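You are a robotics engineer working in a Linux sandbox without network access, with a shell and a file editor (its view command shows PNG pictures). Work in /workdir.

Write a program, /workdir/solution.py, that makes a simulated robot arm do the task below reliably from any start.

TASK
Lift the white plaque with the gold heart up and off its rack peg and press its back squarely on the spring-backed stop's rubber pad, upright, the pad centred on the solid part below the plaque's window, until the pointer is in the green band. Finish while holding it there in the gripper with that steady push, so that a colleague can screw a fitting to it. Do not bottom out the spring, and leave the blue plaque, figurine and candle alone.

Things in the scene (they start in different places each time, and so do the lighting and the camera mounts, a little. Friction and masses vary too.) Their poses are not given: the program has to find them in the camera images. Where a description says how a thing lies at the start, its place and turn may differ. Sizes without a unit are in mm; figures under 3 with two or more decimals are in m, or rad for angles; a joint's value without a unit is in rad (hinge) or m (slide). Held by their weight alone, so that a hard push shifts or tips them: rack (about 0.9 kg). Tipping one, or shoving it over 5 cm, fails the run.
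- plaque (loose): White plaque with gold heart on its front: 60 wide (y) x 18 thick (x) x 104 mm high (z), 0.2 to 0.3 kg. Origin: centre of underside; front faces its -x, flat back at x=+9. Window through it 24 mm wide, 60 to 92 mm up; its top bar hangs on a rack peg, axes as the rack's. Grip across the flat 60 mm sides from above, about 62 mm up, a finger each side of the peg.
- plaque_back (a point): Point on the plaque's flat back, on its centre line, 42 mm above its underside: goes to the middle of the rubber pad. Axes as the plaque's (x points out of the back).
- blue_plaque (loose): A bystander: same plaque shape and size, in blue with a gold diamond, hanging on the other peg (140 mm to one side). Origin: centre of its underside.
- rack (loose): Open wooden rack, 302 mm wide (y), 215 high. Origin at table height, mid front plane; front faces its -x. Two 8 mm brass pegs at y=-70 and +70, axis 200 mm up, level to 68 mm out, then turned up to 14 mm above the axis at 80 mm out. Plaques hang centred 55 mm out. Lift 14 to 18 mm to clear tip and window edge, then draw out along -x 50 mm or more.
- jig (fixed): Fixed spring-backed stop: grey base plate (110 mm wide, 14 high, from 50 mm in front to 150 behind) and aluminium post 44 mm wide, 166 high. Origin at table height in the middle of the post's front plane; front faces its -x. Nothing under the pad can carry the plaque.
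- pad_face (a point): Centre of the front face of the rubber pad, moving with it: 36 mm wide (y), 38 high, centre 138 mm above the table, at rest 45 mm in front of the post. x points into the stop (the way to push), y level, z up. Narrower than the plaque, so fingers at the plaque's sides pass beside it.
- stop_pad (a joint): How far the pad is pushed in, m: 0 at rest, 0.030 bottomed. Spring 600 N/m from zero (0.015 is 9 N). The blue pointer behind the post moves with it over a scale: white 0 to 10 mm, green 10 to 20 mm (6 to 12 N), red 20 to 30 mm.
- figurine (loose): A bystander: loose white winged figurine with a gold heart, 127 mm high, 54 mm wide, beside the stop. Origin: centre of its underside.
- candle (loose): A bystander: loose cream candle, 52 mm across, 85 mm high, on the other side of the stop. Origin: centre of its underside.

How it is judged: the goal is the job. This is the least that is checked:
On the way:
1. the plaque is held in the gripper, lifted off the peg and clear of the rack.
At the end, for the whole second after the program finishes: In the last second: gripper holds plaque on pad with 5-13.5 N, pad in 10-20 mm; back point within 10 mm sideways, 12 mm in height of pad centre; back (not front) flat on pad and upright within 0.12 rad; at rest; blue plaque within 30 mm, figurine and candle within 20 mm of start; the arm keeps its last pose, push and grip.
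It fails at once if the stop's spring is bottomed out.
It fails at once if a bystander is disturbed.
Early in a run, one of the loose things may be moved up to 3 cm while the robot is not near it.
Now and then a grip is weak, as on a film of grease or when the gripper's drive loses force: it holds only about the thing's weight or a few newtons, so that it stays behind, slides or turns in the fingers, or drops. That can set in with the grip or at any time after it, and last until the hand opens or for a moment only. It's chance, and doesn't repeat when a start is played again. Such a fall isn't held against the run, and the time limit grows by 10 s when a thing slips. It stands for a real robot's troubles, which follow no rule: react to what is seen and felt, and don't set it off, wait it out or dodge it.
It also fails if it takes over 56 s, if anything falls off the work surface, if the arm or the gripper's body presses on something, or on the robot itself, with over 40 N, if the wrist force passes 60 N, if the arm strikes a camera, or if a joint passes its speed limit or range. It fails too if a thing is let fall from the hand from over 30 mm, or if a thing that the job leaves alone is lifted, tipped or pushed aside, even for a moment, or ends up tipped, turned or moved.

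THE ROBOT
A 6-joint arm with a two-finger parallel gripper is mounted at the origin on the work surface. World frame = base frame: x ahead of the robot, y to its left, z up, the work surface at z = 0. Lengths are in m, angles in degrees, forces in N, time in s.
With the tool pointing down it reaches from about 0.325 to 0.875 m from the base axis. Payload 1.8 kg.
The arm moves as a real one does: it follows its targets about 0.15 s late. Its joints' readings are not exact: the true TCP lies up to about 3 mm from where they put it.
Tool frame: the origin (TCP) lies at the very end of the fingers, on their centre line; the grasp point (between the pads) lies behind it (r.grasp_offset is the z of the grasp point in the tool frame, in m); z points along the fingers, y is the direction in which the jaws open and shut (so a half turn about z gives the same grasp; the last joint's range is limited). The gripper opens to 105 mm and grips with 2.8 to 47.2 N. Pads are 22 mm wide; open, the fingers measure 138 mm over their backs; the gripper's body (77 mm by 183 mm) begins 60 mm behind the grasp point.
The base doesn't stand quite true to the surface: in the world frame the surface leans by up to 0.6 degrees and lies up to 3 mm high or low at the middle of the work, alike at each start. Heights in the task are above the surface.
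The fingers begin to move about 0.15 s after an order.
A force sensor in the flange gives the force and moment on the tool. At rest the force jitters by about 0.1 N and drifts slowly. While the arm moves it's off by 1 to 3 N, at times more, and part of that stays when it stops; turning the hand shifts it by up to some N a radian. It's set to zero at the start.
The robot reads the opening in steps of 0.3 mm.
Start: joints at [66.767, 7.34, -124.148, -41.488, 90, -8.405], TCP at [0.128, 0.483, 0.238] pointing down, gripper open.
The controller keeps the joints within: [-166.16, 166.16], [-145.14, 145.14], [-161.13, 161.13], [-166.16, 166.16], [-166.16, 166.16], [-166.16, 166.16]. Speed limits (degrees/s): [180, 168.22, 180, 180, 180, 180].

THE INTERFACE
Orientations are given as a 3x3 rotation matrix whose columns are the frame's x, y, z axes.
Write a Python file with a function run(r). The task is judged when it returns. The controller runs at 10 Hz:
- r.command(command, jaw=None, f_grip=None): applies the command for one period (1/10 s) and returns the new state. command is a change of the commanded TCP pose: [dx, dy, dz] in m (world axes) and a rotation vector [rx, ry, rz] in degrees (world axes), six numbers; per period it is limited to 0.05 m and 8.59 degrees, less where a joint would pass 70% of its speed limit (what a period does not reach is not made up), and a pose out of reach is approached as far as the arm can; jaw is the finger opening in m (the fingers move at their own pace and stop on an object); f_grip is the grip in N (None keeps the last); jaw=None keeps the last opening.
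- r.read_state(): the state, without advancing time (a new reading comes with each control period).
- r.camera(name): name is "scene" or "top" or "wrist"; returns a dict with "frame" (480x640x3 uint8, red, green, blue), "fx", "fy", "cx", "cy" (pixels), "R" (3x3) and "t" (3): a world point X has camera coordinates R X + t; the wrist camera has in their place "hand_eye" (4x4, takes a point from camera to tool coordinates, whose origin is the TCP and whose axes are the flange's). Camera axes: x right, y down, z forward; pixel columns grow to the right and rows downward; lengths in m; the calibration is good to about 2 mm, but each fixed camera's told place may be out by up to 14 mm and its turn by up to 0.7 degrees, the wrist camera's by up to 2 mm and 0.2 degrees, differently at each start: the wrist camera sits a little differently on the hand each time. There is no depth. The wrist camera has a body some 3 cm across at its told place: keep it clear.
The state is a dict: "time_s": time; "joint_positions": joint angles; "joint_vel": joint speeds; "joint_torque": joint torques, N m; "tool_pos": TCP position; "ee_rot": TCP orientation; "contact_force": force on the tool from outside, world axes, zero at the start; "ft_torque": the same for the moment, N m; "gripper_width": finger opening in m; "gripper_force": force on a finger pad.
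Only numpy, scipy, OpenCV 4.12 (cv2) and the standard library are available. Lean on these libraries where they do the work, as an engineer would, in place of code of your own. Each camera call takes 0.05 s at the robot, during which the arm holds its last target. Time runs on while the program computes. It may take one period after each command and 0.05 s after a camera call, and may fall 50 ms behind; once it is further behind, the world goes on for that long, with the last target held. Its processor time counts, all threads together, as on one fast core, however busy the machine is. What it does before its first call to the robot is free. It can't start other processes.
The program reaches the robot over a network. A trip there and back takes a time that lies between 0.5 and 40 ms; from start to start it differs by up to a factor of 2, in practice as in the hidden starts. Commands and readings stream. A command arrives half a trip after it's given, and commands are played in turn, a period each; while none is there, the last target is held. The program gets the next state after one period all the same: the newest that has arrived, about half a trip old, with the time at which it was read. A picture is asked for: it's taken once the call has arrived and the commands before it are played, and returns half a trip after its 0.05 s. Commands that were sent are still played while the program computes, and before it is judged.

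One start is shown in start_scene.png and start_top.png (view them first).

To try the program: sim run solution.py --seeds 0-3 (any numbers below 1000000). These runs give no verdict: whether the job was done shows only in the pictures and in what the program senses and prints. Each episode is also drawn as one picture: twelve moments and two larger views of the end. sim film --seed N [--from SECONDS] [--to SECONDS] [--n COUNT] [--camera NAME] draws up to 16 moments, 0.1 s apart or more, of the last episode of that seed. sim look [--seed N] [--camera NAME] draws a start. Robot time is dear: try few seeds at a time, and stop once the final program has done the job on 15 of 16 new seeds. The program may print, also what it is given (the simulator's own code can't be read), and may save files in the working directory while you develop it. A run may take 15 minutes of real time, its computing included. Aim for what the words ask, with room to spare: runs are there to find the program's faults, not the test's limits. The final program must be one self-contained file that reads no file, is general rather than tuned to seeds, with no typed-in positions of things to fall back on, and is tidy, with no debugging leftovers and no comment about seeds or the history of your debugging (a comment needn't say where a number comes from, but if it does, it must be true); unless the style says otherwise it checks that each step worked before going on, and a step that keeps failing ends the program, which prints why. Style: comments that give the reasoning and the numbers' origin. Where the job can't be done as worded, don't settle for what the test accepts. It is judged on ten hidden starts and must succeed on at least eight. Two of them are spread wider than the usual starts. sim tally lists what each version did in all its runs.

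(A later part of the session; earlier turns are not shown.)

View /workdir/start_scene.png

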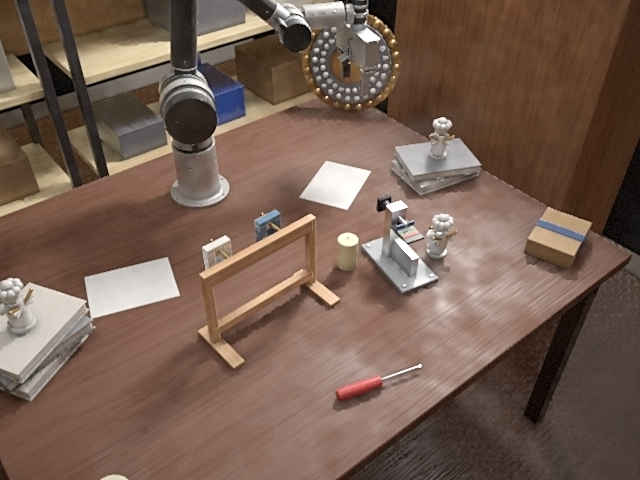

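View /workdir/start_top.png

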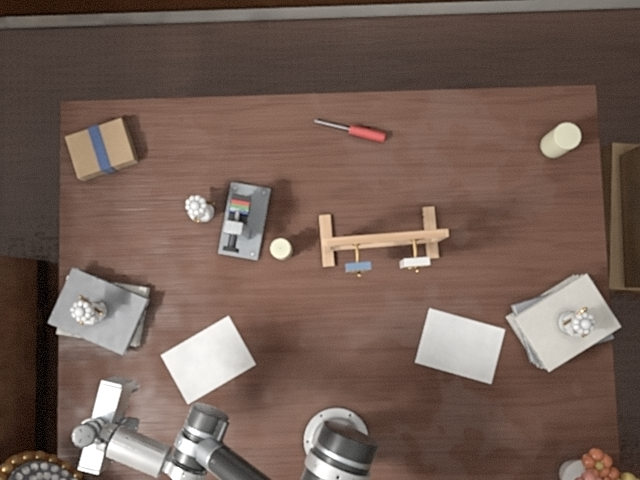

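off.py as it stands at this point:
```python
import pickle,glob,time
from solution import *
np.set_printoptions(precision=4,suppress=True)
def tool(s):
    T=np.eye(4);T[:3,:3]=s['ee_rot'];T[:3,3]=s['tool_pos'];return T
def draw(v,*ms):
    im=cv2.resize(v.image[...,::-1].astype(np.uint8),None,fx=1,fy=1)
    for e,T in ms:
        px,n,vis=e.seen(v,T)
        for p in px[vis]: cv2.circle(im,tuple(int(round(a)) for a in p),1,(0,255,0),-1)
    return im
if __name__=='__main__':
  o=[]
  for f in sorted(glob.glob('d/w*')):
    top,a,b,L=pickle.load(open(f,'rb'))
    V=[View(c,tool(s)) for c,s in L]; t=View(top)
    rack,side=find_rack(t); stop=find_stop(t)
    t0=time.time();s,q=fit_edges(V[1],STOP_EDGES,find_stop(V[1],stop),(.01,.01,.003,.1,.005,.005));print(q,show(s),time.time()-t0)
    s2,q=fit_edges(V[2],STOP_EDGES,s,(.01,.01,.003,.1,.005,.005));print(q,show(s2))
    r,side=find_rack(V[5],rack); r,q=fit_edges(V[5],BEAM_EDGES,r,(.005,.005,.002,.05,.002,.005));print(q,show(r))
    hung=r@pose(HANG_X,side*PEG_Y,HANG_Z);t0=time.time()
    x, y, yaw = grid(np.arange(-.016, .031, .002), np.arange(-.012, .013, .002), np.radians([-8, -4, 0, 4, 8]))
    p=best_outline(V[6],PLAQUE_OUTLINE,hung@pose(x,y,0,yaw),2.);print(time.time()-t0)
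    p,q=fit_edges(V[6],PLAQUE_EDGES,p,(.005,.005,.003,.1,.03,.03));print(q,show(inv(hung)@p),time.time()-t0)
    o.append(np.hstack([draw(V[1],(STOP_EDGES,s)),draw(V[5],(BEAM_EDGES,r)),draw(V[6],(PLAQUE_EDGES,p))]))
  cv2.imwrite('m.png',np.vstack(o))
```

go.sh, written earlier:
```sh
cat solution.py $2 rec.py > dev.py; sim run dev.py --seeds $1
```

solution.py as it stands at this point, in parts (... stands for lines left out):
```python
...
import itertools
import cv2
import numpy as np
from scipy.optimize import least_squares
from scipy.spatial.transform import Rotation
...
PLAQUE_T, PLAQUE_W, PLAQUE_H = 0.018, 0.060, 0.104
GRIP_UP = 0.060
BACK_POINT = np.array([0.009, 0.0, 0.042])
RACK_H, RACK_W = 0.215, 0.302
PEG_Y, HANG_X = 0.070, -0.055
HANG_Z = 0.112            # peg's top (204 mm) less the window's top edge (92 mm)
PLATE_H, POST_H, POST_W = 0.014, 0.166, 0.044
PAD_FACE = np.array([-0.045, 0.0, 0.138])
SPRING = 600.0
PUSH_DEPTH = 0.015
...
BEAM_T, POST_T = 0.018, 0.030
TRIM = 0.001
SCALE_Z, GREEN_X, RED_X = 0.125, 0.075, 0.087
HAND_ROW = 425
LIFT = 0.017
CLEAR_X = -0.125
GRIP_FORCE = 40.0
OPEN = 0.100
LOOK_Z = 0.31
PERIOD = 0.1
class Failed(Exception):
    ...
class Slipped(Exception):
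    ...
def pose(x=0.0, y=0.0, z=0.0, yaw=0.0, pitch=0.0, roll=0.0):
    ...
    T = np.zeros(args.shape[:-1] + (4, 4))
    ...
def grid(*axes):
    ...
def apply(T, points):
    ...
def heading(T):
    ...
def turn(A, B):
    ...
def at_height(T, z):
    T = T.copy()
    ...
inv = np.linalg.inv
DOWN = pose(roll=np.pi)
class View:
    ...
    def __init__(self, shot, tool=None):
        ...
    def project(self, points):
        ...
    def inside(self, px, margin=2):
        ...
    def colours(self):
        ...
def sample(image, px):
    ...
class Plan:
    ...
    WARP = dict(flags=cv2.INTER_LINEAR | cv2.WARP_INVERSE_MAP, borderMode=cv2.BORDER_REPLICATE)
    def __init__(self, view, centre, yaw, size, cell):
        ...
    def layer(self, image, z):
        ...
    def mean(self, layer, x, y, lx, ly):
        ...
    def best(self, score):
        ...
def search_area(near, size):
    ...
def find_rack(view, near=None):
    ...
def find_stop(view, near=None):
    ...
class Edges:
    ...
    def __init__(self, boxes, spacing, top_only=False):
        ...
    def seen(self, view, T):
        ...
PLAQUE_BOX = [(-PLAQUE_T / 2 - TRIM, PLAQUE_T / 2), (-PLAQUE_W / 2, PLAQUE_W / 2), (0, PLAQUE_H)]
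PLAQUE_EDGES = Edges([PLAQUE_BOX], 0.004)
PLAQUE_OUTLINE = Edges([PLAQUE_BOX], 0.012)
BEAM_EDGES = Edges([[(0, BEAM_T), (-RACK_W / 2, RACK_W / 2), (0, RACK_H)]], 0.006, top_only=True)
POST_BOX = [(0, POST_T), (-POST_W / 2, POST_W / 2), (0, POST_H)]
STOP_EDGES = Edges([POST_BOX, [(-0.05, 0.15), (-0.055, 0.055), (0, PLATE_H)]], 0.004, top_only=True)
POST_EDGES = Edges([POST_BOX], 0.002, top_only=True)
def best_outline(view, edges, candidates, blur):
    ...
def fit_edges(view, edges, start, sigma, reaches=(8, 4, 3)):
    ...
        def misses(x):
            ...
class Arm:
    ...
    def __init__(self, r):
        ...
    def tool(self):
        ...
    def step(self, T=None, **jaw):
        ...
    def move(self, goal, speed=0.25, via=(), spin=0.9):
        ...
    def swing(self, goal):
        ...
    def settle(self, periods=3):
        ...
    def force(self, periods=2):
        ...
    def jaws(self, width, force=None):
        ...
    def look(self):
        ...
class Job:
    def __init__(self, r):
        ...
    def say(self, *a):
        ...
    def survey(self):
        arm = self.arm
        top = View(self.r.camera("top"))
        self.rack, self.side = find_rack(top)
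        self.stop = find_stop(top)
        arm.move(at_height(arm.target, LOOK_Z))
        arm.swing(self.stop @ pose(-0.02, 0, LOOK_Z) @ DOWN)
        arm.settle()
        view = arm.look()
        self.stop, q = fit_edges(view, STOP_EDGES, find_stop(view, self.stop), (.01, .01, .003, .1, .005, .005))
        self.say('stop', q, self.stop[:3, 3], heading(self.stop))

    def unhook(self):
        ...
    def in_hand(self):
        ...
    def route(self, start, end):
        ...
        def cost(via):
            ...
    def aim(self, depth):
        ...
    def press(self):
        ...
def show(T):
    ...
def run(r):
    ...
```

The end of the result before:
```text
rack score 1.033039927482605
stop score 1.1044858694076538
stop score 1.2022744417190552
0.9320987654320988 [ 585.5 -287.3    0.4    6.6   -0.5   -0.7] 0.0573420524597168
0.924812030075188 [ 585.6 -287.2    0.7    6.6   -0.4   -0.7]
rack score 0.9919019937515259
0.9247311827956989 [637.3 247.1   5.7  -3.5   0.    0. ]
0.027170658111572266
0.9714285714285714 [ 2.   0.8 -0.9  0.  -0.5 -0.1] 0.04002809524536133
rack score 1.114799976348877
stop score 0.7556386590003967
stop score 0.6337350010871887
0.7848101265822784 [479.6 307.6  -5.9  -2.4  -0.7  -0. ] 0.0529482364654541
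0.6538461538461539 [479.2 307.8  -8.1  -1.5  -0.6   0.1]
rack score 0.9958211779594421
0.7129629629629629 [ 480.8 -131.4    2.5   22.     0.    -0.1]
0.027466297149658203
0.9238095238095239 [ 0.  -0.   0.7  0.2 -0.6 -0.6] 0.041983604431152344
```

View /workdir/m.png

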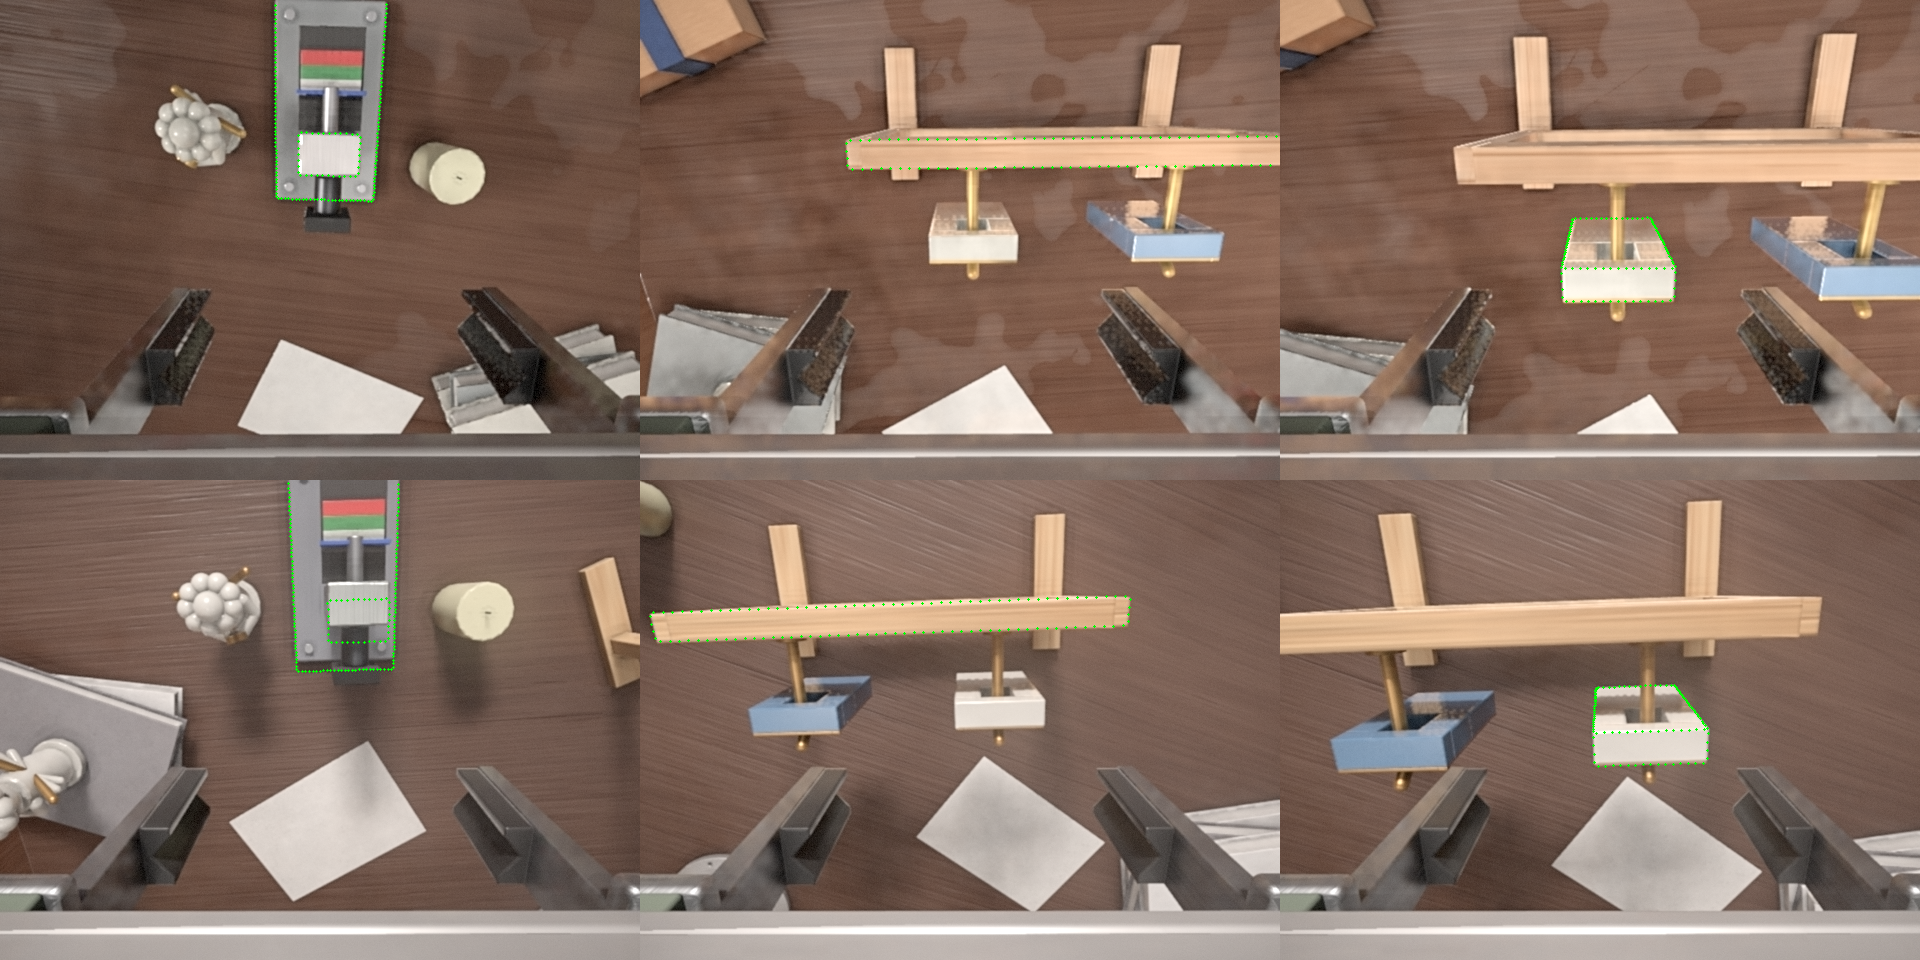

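```bash
cd /workdir; python3 - <<'E'
s=open('solution.py').read()
s=s.replace("pose(-0.02, 0, LOOK_Z)","pose(0.03, 0, LOOK_Z)")
s=s.replace("""        self.stop, q = fit_edges(view, STOP_EDGES, find_stop(view, self.stop), (.01, .01, .003, .1, .005, .005))
""","""        x, y, yaw = grid(np.arange(-.02, .021, .002), np.arange(-.006, .007, .002), np.radians([-3, -1.5, 0, 1.5, 3]))
        stop = best_outline(view, STOP_EDGES, find_stop(view, self.stop) @ pose(x, y, 0, yaw), 1.5)
        self.stop, q = fit_edges(view, STOP_EDGES, stop, (.01, .01, .003, .1, .005, .005), (5, 3, 3))
""")
open('solution.py','w').write(s)
E
bash go.sh 0-2
```

```text
seed 0: ran (22.84 s, 0.61 s of it while the program computed)
  peaks (forces smoothed over 0.04 s; joint_speed as a share of its limit): {'wrist_N': 9.44, 'joint_speed': 0.28}
  printed:
    rack score 1.033039927482605
    stop score 1.1044858694076538
    stop score 1.286770224571228
      4.5 s stop 0.9157894736842105 [ 0.5859 -0.2873  0.0018] 0.11604524907837514
    rack score 1.116416573524475
      6.8 s rack 0.9907407407407407 [0.6368 0.2479 0.0031] -0.06109396060814818
      7.8 s plaque 0.9619047619047619 [ 2.2  0.   1.4  0.4 -0.6 -0.1]
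      9.3 s F [ 6.5691 -8.1459  0.4862]
     10.2 s F [ 6.5309 -8.2252  0.0963] 0.059682 39.96584493666887
     10.2 s held 0.9 [ 1.3  0.4 -3.5 -0.1 -0.8  0.5] [ 6.4922 -8.2401  0.2204] 39.965717531740665
     11.3 s held 0.76 [ 1.2  0.4 -3.5 -0.3 -0.5  0.5] [ 6.2765 -8.3713 -3.1411] 39.96650900691748
     12.9 s held 0.91 [ 0.9  0.4 -3.5 -0.1 -0.3  0.5] [ 7.3658 -8.12   -2.1189] 39.966559521853924
     12.9 s via [array([ 0.4434, -0.0663,  0.1819])]
     17.5 s held 0.7 [ 0.7  0.4 -4.1 -0.4 -0.3  0.5] [ 5.9149 -7.2496 -2.2611] 39.96613763272762
     17.5 s post 0.7297297297297297 [ 0.6 -0.2 -1.3 -0.1  0.  -0. ]
     18.9 s 0.0 [0.0285 0.7309 0.0921]
     19.0 s held 0.75 [ 0.7  0.4 -4.4 -0.4 -0.3  0.6] [ 6.0751 -6.6609 -2.0736] 39.96666602790356
     19.0 s [-0.0007  0.0025  0.0008]
     19.8 s 0.005 [-2.271   0.3409  1.4211]
     19.8 s held 0.77 [ 0.8  0.4 -4.4 -0.2 -0.4  0.5] [ 3.6037 -7.1918 -1.1628] 39.964644089341164
     19.8 s [0.0041 0.0025 0.0008]
     20.6 s 0.01 [-5.2208 -0.4159  1.7434]
     20.7 s held 0.83 [ 0.8  0.4 -3.9 -0.5 -0.5  0.6] [ 0.9512 -8.4932 -0.6901] 39.9643836915493
     20.7 s [0.009  0.0025 0.0013]
     21.5 s 0.015 [-8.669   2.1657  6.1834]
     21.5 s held 0.8 [ 0.7  0.3 -3.9 -0.9 -0.3  0.5] [-2.9105 -6.1105  3.5651] 39.968403317034245
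     21.5 s [0.0142 0.0023 0.0012]
    log d/r21984_35.pkl
seed 1: ran (21.41 s, 0.57 s of it while the program computed)
  peaks (forces smoothed over 0.04 s; joint_speed as a share of its limit): {'wrist_N': 9.71, 'joint_speed': 0.43}
  printed:
    rack score 1.114799976348877
    stop score 0.7556386590003967
    stop score 0.8217892646789551
      3.1 s stop 0.9842105263157894 [ 0.492   0.307  -0.0049] -0.041800127728822946
    rack score 0.9983189702033997
      5.2 s rack 0.7685185185185185 [ 0.4805 -0.1302  0.0035] 0.3832612317298647
      6.3 s plaque 0.9333333333333333 [ 0.4 -1.4  0.5  0.1 -0.7 -1. ]
      7.8 s F [-4.5404 -0.7971  0.8955]
      8.6 s F [-4.7817 -1.2883  1.2298] 0.059682 39.88673730287701
      8.7 s held 0.91 [-0.9  0.8 -2.  -0.1 -0.3 -0.7] [-4.6202 -1.1986  1.1951] 39.88681023978643
      9.7 s held 0.92 [-0.9  0.8 -1.7 -0.1 -0.2 -0.7] [-4.4261 -0.1124 -2.2534] 39.887153655254224
     11.4 s held 1.0 [-1.   0.8 -1.5 -0.1  0.  -0.7] [-4.168  -0.7971 -2.5342] 39.887146783403296
     11.4 s via [array([0.2791, 0.0323, 0.1812]), array([0.3663, 0.076 , 0.1812])]
     16.1 s held 0.87 [-0.8  0.8 -1.7 -0.2 -0.2 -0.7] [-7.915   0.33   -2.6287] 39.887508076826634
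     16.1 s post 1.0 [ 0.4  0.3 -4.7 -0.3  0.   0. ]
     17.5 s 0.0 [-0.1819  0.2229  0.3042]
     17.5 s held 0.93 [-0.7  0.9 -1.8 -0.2 -0.3 -0.7] [-7.8476  0.572  -1.8769] 39.88735659630038
     17.5 s [0.0003 0.0006 0.0009]
     18.3 s 0.005 [-3.2208  0.9465  1.4436]
     18.4 s held 0.92 [-0.9  0.8 -1.7 -0.2 -0.1 -0.7] [-11.0416   1.9204  -1.2504] 39.87989408989961
     18.4 s [0.0049 0.0007 0.0008]
     19.2 s 0.01 [-5.994  -0.8999  3.5257]
     19.2 s held 0.92 [-0.9  0.8 -1.8 -0.2 -0.1 -0.7] [-13.7614  -0.5331   1.2423] 39.888755879101154
     19.2 s [0.0099 0.0007 0.0007]
     20.1 s 0.015 [-9.0144 -1.296   5.1229]
     20.1 s held 0.91 [-0.9  0.9 -2.  -0.1 -0.2 -0.6] [-16.7794  -0.6335   2.4812] 39.89118578183479
     20.1 s [0.0144 0.0008 0.0003]
    log d/r21983_60.pkl
seed 2: ran (22.23 s, 0.51 s of it while the program computed)
  peaks (forces smoothed over 0.04 s; joint_speed as a share of its limit): {'wrist_N': 8.23, 'joint_speed': 0.28}
  printed:
    rack score 1.0423462390899658
    stop score 0.9092519879341125
    stop score 1.022554636001587
      4.5 s stop 0.9157894736842105 [ 0.4962 -0.3121 -0.0004] -0.22224992197314894
    rack score 1.0334168672561646
      6.8 s rack 0.9722222222222222 [0.6469 0.2549 0.0017] 0.08596850316956908
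      7.8 s plaque 0.9714285714285714 [ 1.1 -1.2  0.1  0.2 -0.5 -0.7]
      9.3 s F [-2.0392 -1.466   0.1691]
     10.2 s F [-2.9196 -1.8827  2.1229] 0.059682 39.99012306332588
     10.2 s held 0.87 [ 0.5 -0.  -2.7 -0.3 -0.3 -0.1] [-3.5918 -1.908   3.4054] 39.98999297618866
     11.3 s held 0.9 [ 0.   0.1 -2.9  0.  -0.1  0. ] [-1.9009 -1.4407 -3.1316] 39.99036133289337
     12.9 s held 0.92 [-0.3  0.8 -2.9 -0.3  0.1  0.5] [-1.8348 -1.4417 -2.7352] 39.99033361673355
     12.9 s via [array([ 0.4352, -0.0563,  0.1793])]
     16.9 s held 0.83 [ 0.4  0.1 -1.4 -1.3  0.   0. ] [-3.2185 -1.6602 -3.1186] 39.99025896191597
     16.9 s post 0.8783783783783784 [ 0.1  0.7 -2.3 -0.7  0.  -0. ]
     18.3 s 0.0 [0.3443 0.4411 0.4537]
     18.4 s held 0.9 [-0.4  0.6 -1.6 -1.8  0.4  0.4] [-2.6868 -1.1423 -2.4734] 39.99033272266388
     18.4 s [-0.0025  0.0031  0.0008]
     19.1 s 0.005 [-2.4288  1.1467 -1.1773]
     19.2 s held 0.88 [-0.1  0.6 -1.7 -1.8  0.2  0.4] [-5.2647  0.7912 -3.9693] 39.993844628334045
     19.2 s [0.0028 0.0036 0.0001]
     20.0 s 0.01 [-5.9823  1.0403  0.156 ]
     20.1 s held 0.8 [-0.9  0.7 -1.5 -1.8  0.7  0.5] [-8.4565  1.0165 -2.8246] 39.99487325549126
     20.1 s [0.0087 0.0023 0.0024]
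     20.9 s 0.015 [-8.0675  0.9011  4.1074]
     20.9 s held 0.77 [-0.7  0.7 -1.5 -1.6  0.5  0.5] [-10.5773   1.3037   1.0139] 39.99299302697182
     20.9 s [0.0122 0.0024 0.0007]
    log d/r21983_41.pkl
seed 0 drawn, picture: /workdir/pics/film_7_0.png
seed 1 drawn, picture: /workdir/pics/film_7_1.png
seed 2 drawn, picture: /workdir/pics/film_7_2.png
3 run
```

View /workdir/pics/film_7_1.png

```bash
cd /workdir; cat > sh.py <<'E'
import sys
from off import *
rows=[]
for f in sys.argv[2:]:
    log,shots=pickle.load(open(f,'rb'))
    idx=eval(sys.argv[1])
    ims=[]
    for i in idx:
        im=shots[i][1]['frame'][...,::-1].copy(); cv2.putText(im,f"{i} t={shots[i][2]['time_s']:.1f}",(5,20),0,.6,(0,255,255),2); ims.append(im)
    while len(ims)%3: ims.append(ims[0]*0)
    rows+=[np.hstack(ims[k:k+3]) for k in range(0,len(ims),3)]
cv2.imwrite('m.png',np.vstack(rows))
E
python3 sh.py "[5,7,-1]" d/r21984_35.pkl d/r21983_60.pkl d/r21983_41.pkl
```

View /workdir/m.png

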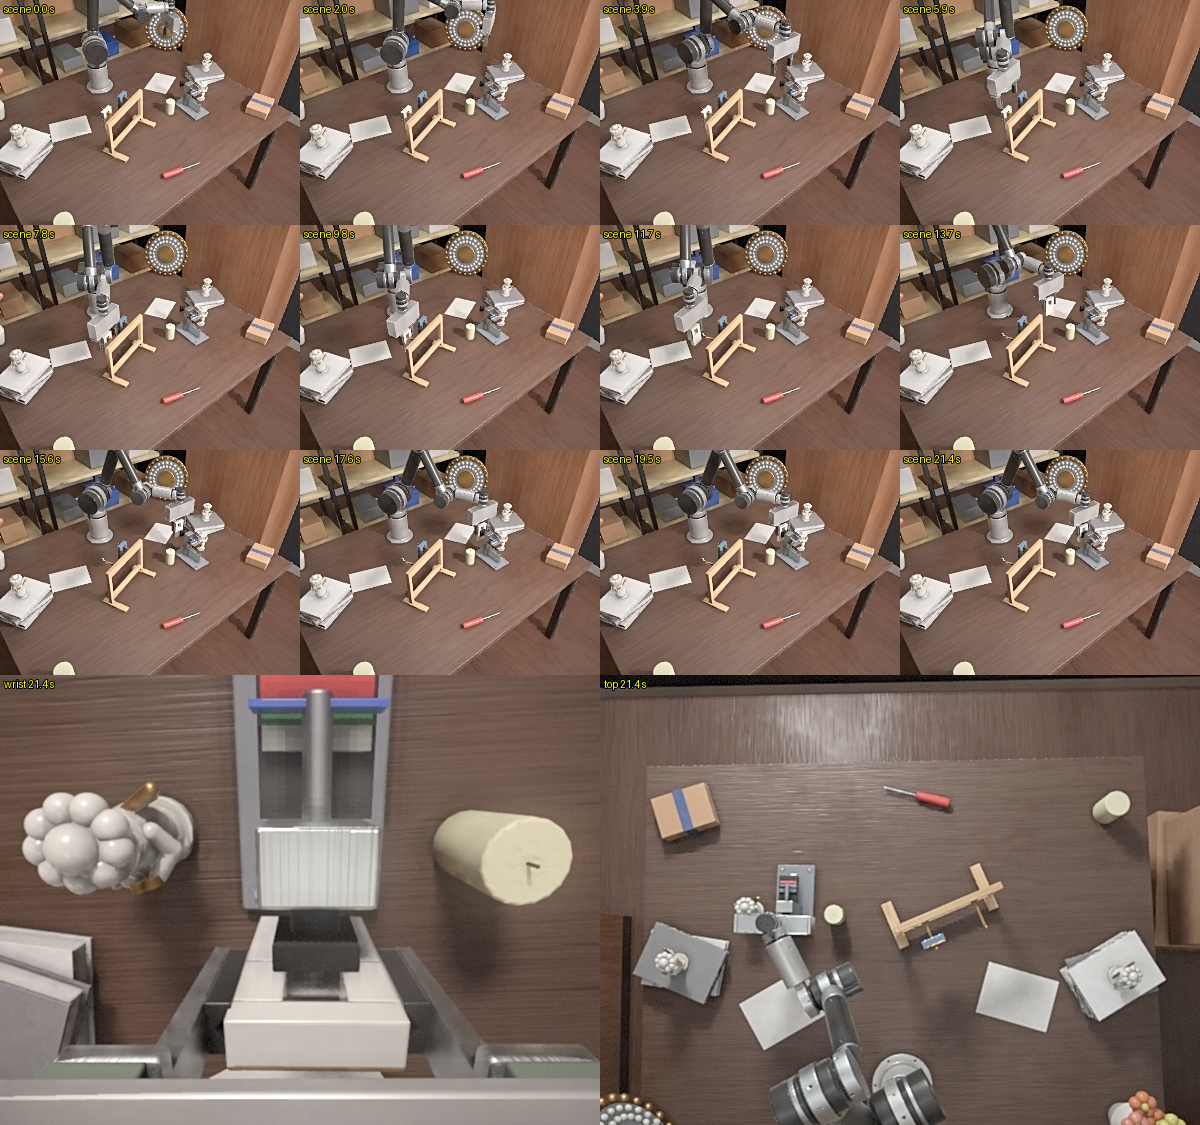

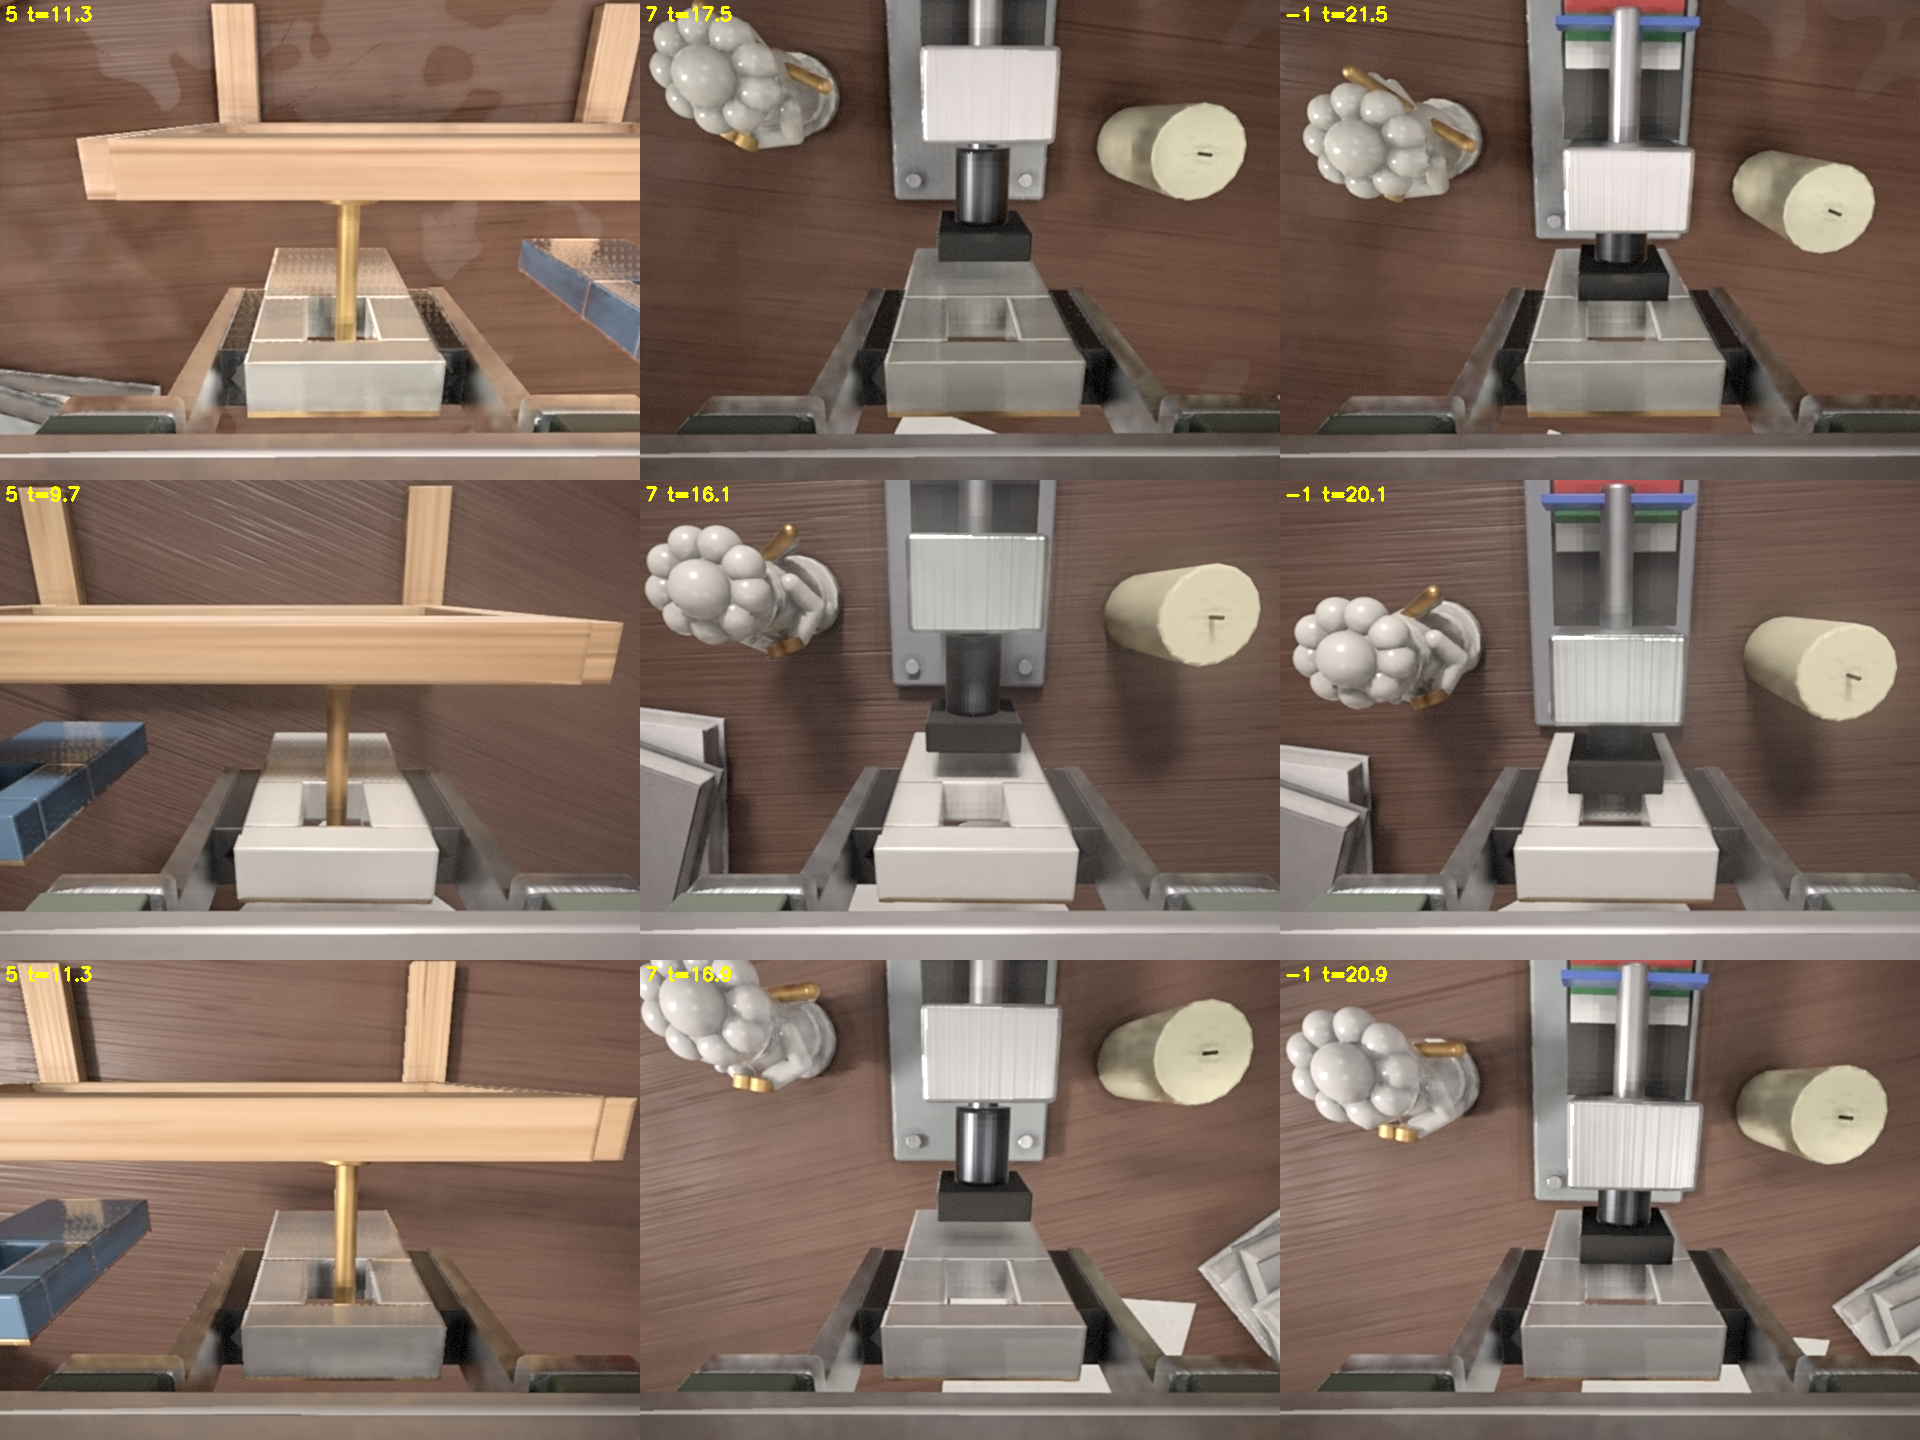

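```bash
cd /workdir; cat > an.py <<'E'
from off import *
Q=[];P=[]
for f in glob.glob('d/r*.pkl'):
    log,shots=pickle.load(open(f,'rb'))
    for c,k,s in log: Q.append(s['joint_positions']);P.append(s['tool_pos'])
Q=np.radians(Q);P=np.array(P);print(np.degrees(Q).min(0),np.degrees(Q).max(0))
q1,q2,q3,q4,q5,q6=Q.T
r=P[:,0]*np.cos(q1)+P[:,1]*np.sin(q1); l=-P[:,0]*np.sin(q1)+P[:,1]*np.cos(q1)
a=q2-q3;b=a+q4
print('lat',l.mean(),l.std(),np.degrees(b).mean(),np.degrees(b).std())
o=np.ones_like(r)
A=np.vstack([np.c_[np.sin(q2),np.sin(a),o,0*o],np.c_[np.cos(q2),np.cos(a),0*o,o]])
x=np.linalg.lstsq(A,np.r_[r,P[:,2]],rcond=None)[0];print(x,(A@x-np.r_[r,P[:,2]]).std())
log,shots=pickle.load(open('d/r21984_35.pkl','rb'))
z=0
for c,k,s in log[-42:]:
    z+=c[2];print(round(s['time_s'],2),c[:3]*1e3,s['tool_pos']*1e3,s['contact_force'].round(1))
o=[]
for f,st in (('d/r21984_35.pkl',pose(.5859,-.2873,0,.116)),('d/r21983_60.pkl',pose(.492,.307,0,-.0418)),('d/r21983_41.pkl',pose(.4962,-.3121,0,-.222))):
    log,shots=pickle.load(open(f,'rb'))
    for i in (1,-2,-1):
        v=View(shots[i][1],tool(shots[i][2]))
        S,q=fit_edges(v,POST_EDGES,st,(.003,.003,.0001,.002,.001,.001))
        out=[]
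        for z in (.12,.13,.14):
            x,y=np.meshgrid(np.arange(.05,.1,.00025),np.r_[np.arange(-.02,-.011,.002),np.arange(.012,.021,.002)])
            px=v.project(apply(S,np.dstack([x,y,0*x+z])));C=v.colours()
            b=sample(C['blue'],px).mean(0);g=sample(C['green'],px).mean(0);rd=sample(C['red'],px).mean(0)
            xs=x[0]*1e3
            rng=lambda m:(xs[m].min(),xs[m].max()) if m.any() else (0,0)
            out+=[*rng(b>b.max()/2),*rng(g>.05),*rng(rd>.15)]
        print(i,show(inv(st)@S)[:2],np.round(out,1))
E
python3 an.py
```

```text
[ -45.3433  -17.8726 -160.3293  -63.6125   89.3728  -62.8954] [ 66.7671  35.0019 -84.7885 -19.6914  90.4461  33.4815]
lat 0.07285884355541296 0.0007389903312879432 89.51387417377036 0.648481702980623
[0.3941 0.3127 0.2113 0.0565] 0.001842391057410277
17.14 [ 1.8901  0.2203 -1.2586] [ 508.2225 -292.0444  151.3843] [ 6.7 -5.9 -1.9]
17.24 [0. 0. 0.] [ 511.89   -291.4428  149.3542] [ 6.5 -6.8 -2.1]
17.34 [0. 0. 0.] [ 513.2477 -291.472   149.4736] [ 6.3 -6.8 -2.3]
17.44 [0. 0. 0.] [ 513.6243 -291.6788  149.8535] [ 6.1 -7.1 -2.3]
17.6 [0. 0. 0.] [ 513.6681 -291.7126  149.9013] [ 6.  -7.4 -2.6]
17.7 [0. 0. 0.] [ 513.683  -291.7245  149.9188] [ 6.1 -7.1 -2.5]
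17.8 [ 0.5969  0.0659 -0.016 ] [ 513.7251 -291.7544  149.963 ] [ 5.9 -6.6 -2.4]
17.9 [ 1.6999  0.1877 -0.0457] [ 514.1508 -292.071   150.4056] [ 6.1 -6.2 -2.7]
18.0 [ 2.5441  0.2809 -0.0683] [ 515.8395 -292.1368  151.0919] [ 6.  -6.1 -1.8]
18.1 [ 3.001   0.3314 -0.0806] [ 518.472  -291.9615  151.2036] [ 5.8 -6.7 -2.1]
18.2 [ 3.001   0.3314 -0.0806] [ 521.6538 -291.8933  151.3384] [ 5.8 -7.2 -2.3]
18.3 [ 2.5441  0.2809 -0.0683] [ 523.9885 -291.1213  150.3864] [ 7.1 -6.9 -1.9]
18.4 [ 1.6999  0.1877 -0.0457] [ 526.3367 -290.5871  149.8616] [ 6.5 -6.6 -2. ]
18.5 [ 0.5969  0.0659 -0.016 ] [ 528.1724 -290.2423  149.5891] [ 6.1 -6.8 -1.8]
18.6 [0. 0. 0.] [ 529.1342 -290.0479  149.4438] [ 5.9 -6.5 -1.8]
18.7 [0. 0. 0.] [ 529.3996 -289.9992  149.4427] [ 6.3 -6.5 -2.2]
18.8 [0. 0. 0.] [ 529.4189 -290.0048  149.4485] [ 5.9 -6.4 -2.6]
18.9 [0. 0. 0.] [ 529.4032 -289.9933  149.4275] [ 6.  -6.6 -2.4]
19.06 [0.7335 0.0824 0.0475] [ 529.4155 -289.9996  149.4295] [ 5.9 -6.7 -2. ]
19.16 [1.7708 0.199  0.1148] [ 529.7761 -290.2608  149.762 ] [ 5.4 -6.3 -2.1]
19.26 [1.7708 0.199  0.1148] [ 531.1481 -289.9854  149.7523] [ 4.7 -7.1 -1.9]
19.36 [0.7335 0.0824 0.0475] [ 532.7212 -289.7162  149.5737] [ 3.4 -7.6 -1.9]
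19.46 [0. 0. 0.] [ 533.783  -289.5454  149.4853] [ 3.6 -7.2 -0.5]
19.56 [0. 0. 0.] [ 534.1281 -289.4997  149.4986] [ 4.  -7.4 -0.7]
19.66 [0. 0. 0.] [ 534.1505 -289.4969  149.5055] [ 3.6 -7.1 -0.9]
19.76 [0. 0. 0.] [ 534.1577 -289.5     149.5076] [ 3.8 -7.2 -1.4]
19.93 [0.7187 0.0804 0.0123] [ 534.1846 -289.5036  149.5187] [ 3.8 -7.1 -1.4]
20.02 [1.735  0.1941 0.0296] [ 534.4088 -289.4646  149.5591] [ 3.3 -7.4 -2.7]
20.12 [1.735  0.1941 0.0296] [ 535.8407 -289.2848  149.5586] [ 2.3 -8.2 -2. ]
20.23 [0.7187 0.0804 0.0123] [ 537.5643 -289.0849  149.5548] [ 1.  -7.9 -1.3]
20.32 [0. 0. 0.] [ 538.676  -288.9511  149.5629] [ 1.1 -8.  -0.7]
20.43 [0. 0. 0.] [ 539.0501 -288.9062  149.5681] [ 0.7 -8.6 -1. ]
20.52 [0. 0. 0.] [ 539.1002 -288.9026  149.5743] [ 1.  -8.4 -0.8]
20.62 [0. 0. 0.] [ 539.0999 -288.902   149.5698] [ 0.8 -8.1 -1. ]
20.78 [ 0.7489  0.0886 -0.0588] [ 539.1177 -288.9059  149.5768] [ 0.7 -8.2 -1.3]
20.88 [ 1.8081  0.2139 -0.1419] [ 539.3608 -288.9103  149.5755] [-0.1 -7.3 -0.4]
20.98 [ 1.8081  0.2139 -0.1419] [ 540.8336 -288.7339  149.5749] [-0.9 -7.6  1. ]
21.08 [ 0.7489  0.0886 -0.0588] [ 542.5848 -288.5537  149.5715] [-1.7 -7.1  2.4]
21.18 [0. 0. 0.] [ 543.7875 -288.4284  149.5664] [-2.7 -6.   3.6]
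21.28 [0. 0. 0.] [ 544.2095 -288.3815  149.567 ] [-2.8 -5.8  3.8]
21.38 [0. 0. 0.] [ 544.2626 -288.3738  149.5726] [-3.  -6.   3.4]
21.48 [0. 0. 0.] [ 544.2667 -288.3775  149.5751] [-2.9 -6.   3.6]
1 [-2.8  1.4] [51.5 57.5 68.5 76.5 79.5 89.3 53.3 59.3 69.8 77.8 80.5 90.  55.  60.8
 71.3 78.8 81.5 90.5]
-2 [-1.5  1.1] [71.  74.8 75.3 99.8  0.   0.  68.8 72.5 73.  99.8  0.   0.  66.8 70.
 70.5 99.8  0.   0. ]
-1 [-2.   1.6] [75.8 80.  70.5 74.  81.5 99.8 73.8 77.8 68.8 72.  79.3 99.8 71.8 75.5
 67.  70.  76.8 99.8]
1 [-1.7  0.8] [52.  57.3 68.  75.8 78.5 88.3 53.3 58.3 68.5 76.3 79.  88.3 54.3 59.3
 69.3 76.8 79.5 88.3]
-2 [-1.7  0.3] [70.5 74.5 75.3 99.8  0.   0.  68.3 72.  72.8 99.8  0.   0.  66.3 69.5
 70.3 99.8  0.   0. ]
-1 [-1.7  0.6] [74.3 78.3 69.3 72.8 79.8 99.8 72.  76.  67.5 70.8 77.3 99.8 70.  73.5
 65.5 68.5 74.8 99.8]
1 [-2.5  1.9] [50.  56.5 67.8 76.  78.8 89.3 52.3 58.5 69.5 77.3 80.  90.  54.3 60.3
 71.  78.8 81.3 91. ]
-2 [-2.1  2.5] [72.3 76.5 76.8 99.8  0.   0.  70.  73.8 74.3 99.8  0.   0.  67.5 71.3
 71.8 99.8  0.   0. ]
-1 [-2.5  2.1] [76.3 80.5 71.3 73.5 82.3 99.8 73.8 77.8 69.3 71.3 79.5 99.8 71.5 75.3
 67.  69.  77.  99.8]
```

```bash
cd /workdir; cat > kin.py <<'E'

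def run(r):
    a=Arm(r)
    a.move(at_height(a.target,.36)); base=pose(.45,.2,.36,.4)
    a.swing(base@DOWN)
    for p,q in ((.6,0),(-.4,0),(0,.9),(.4,-.9),(0,0)):
        a.move(base@pose(pitch=p,roll=q)@DOWN); a.settle()
        print(a.state['joint_positions'].round(1),a.state['contact_force'].round(1)); r.camera('scene')
E
bash go.sh 4 kin.py
```

```text
seed 4: ran (12.51 s)
  peaks (forces smoothed over 0.04 s; joint_speed as a share of its limit): {'wrist_N': 1.16, 'joint_speed': 0.56}
  printed:
    [ 16.6  17.4 -72.2  34.3  86.7  -5. ] [2.2 4.3 1.4]
    [  14.3   -7.  -132.2  -58.    93.4   -8.2] [-0.3  4.  -2. ]
    [  -3.2    3.1 -100.9   14.8  134.7  -38.1] [1.  1.5 1.2]
    [ 33.7  12.3 -89.1  22.2  43.6  14.4] [-0.3  4.1 -1. ]
    [  15.7   -3.3 -110.2  -16.8   89.9   -7.4] [-0.3  4.1  0.1]
    log d/r22162_2.pkl
seed 4 drawn, picture: /workdir/pics/film_8_4.png
1 run
```

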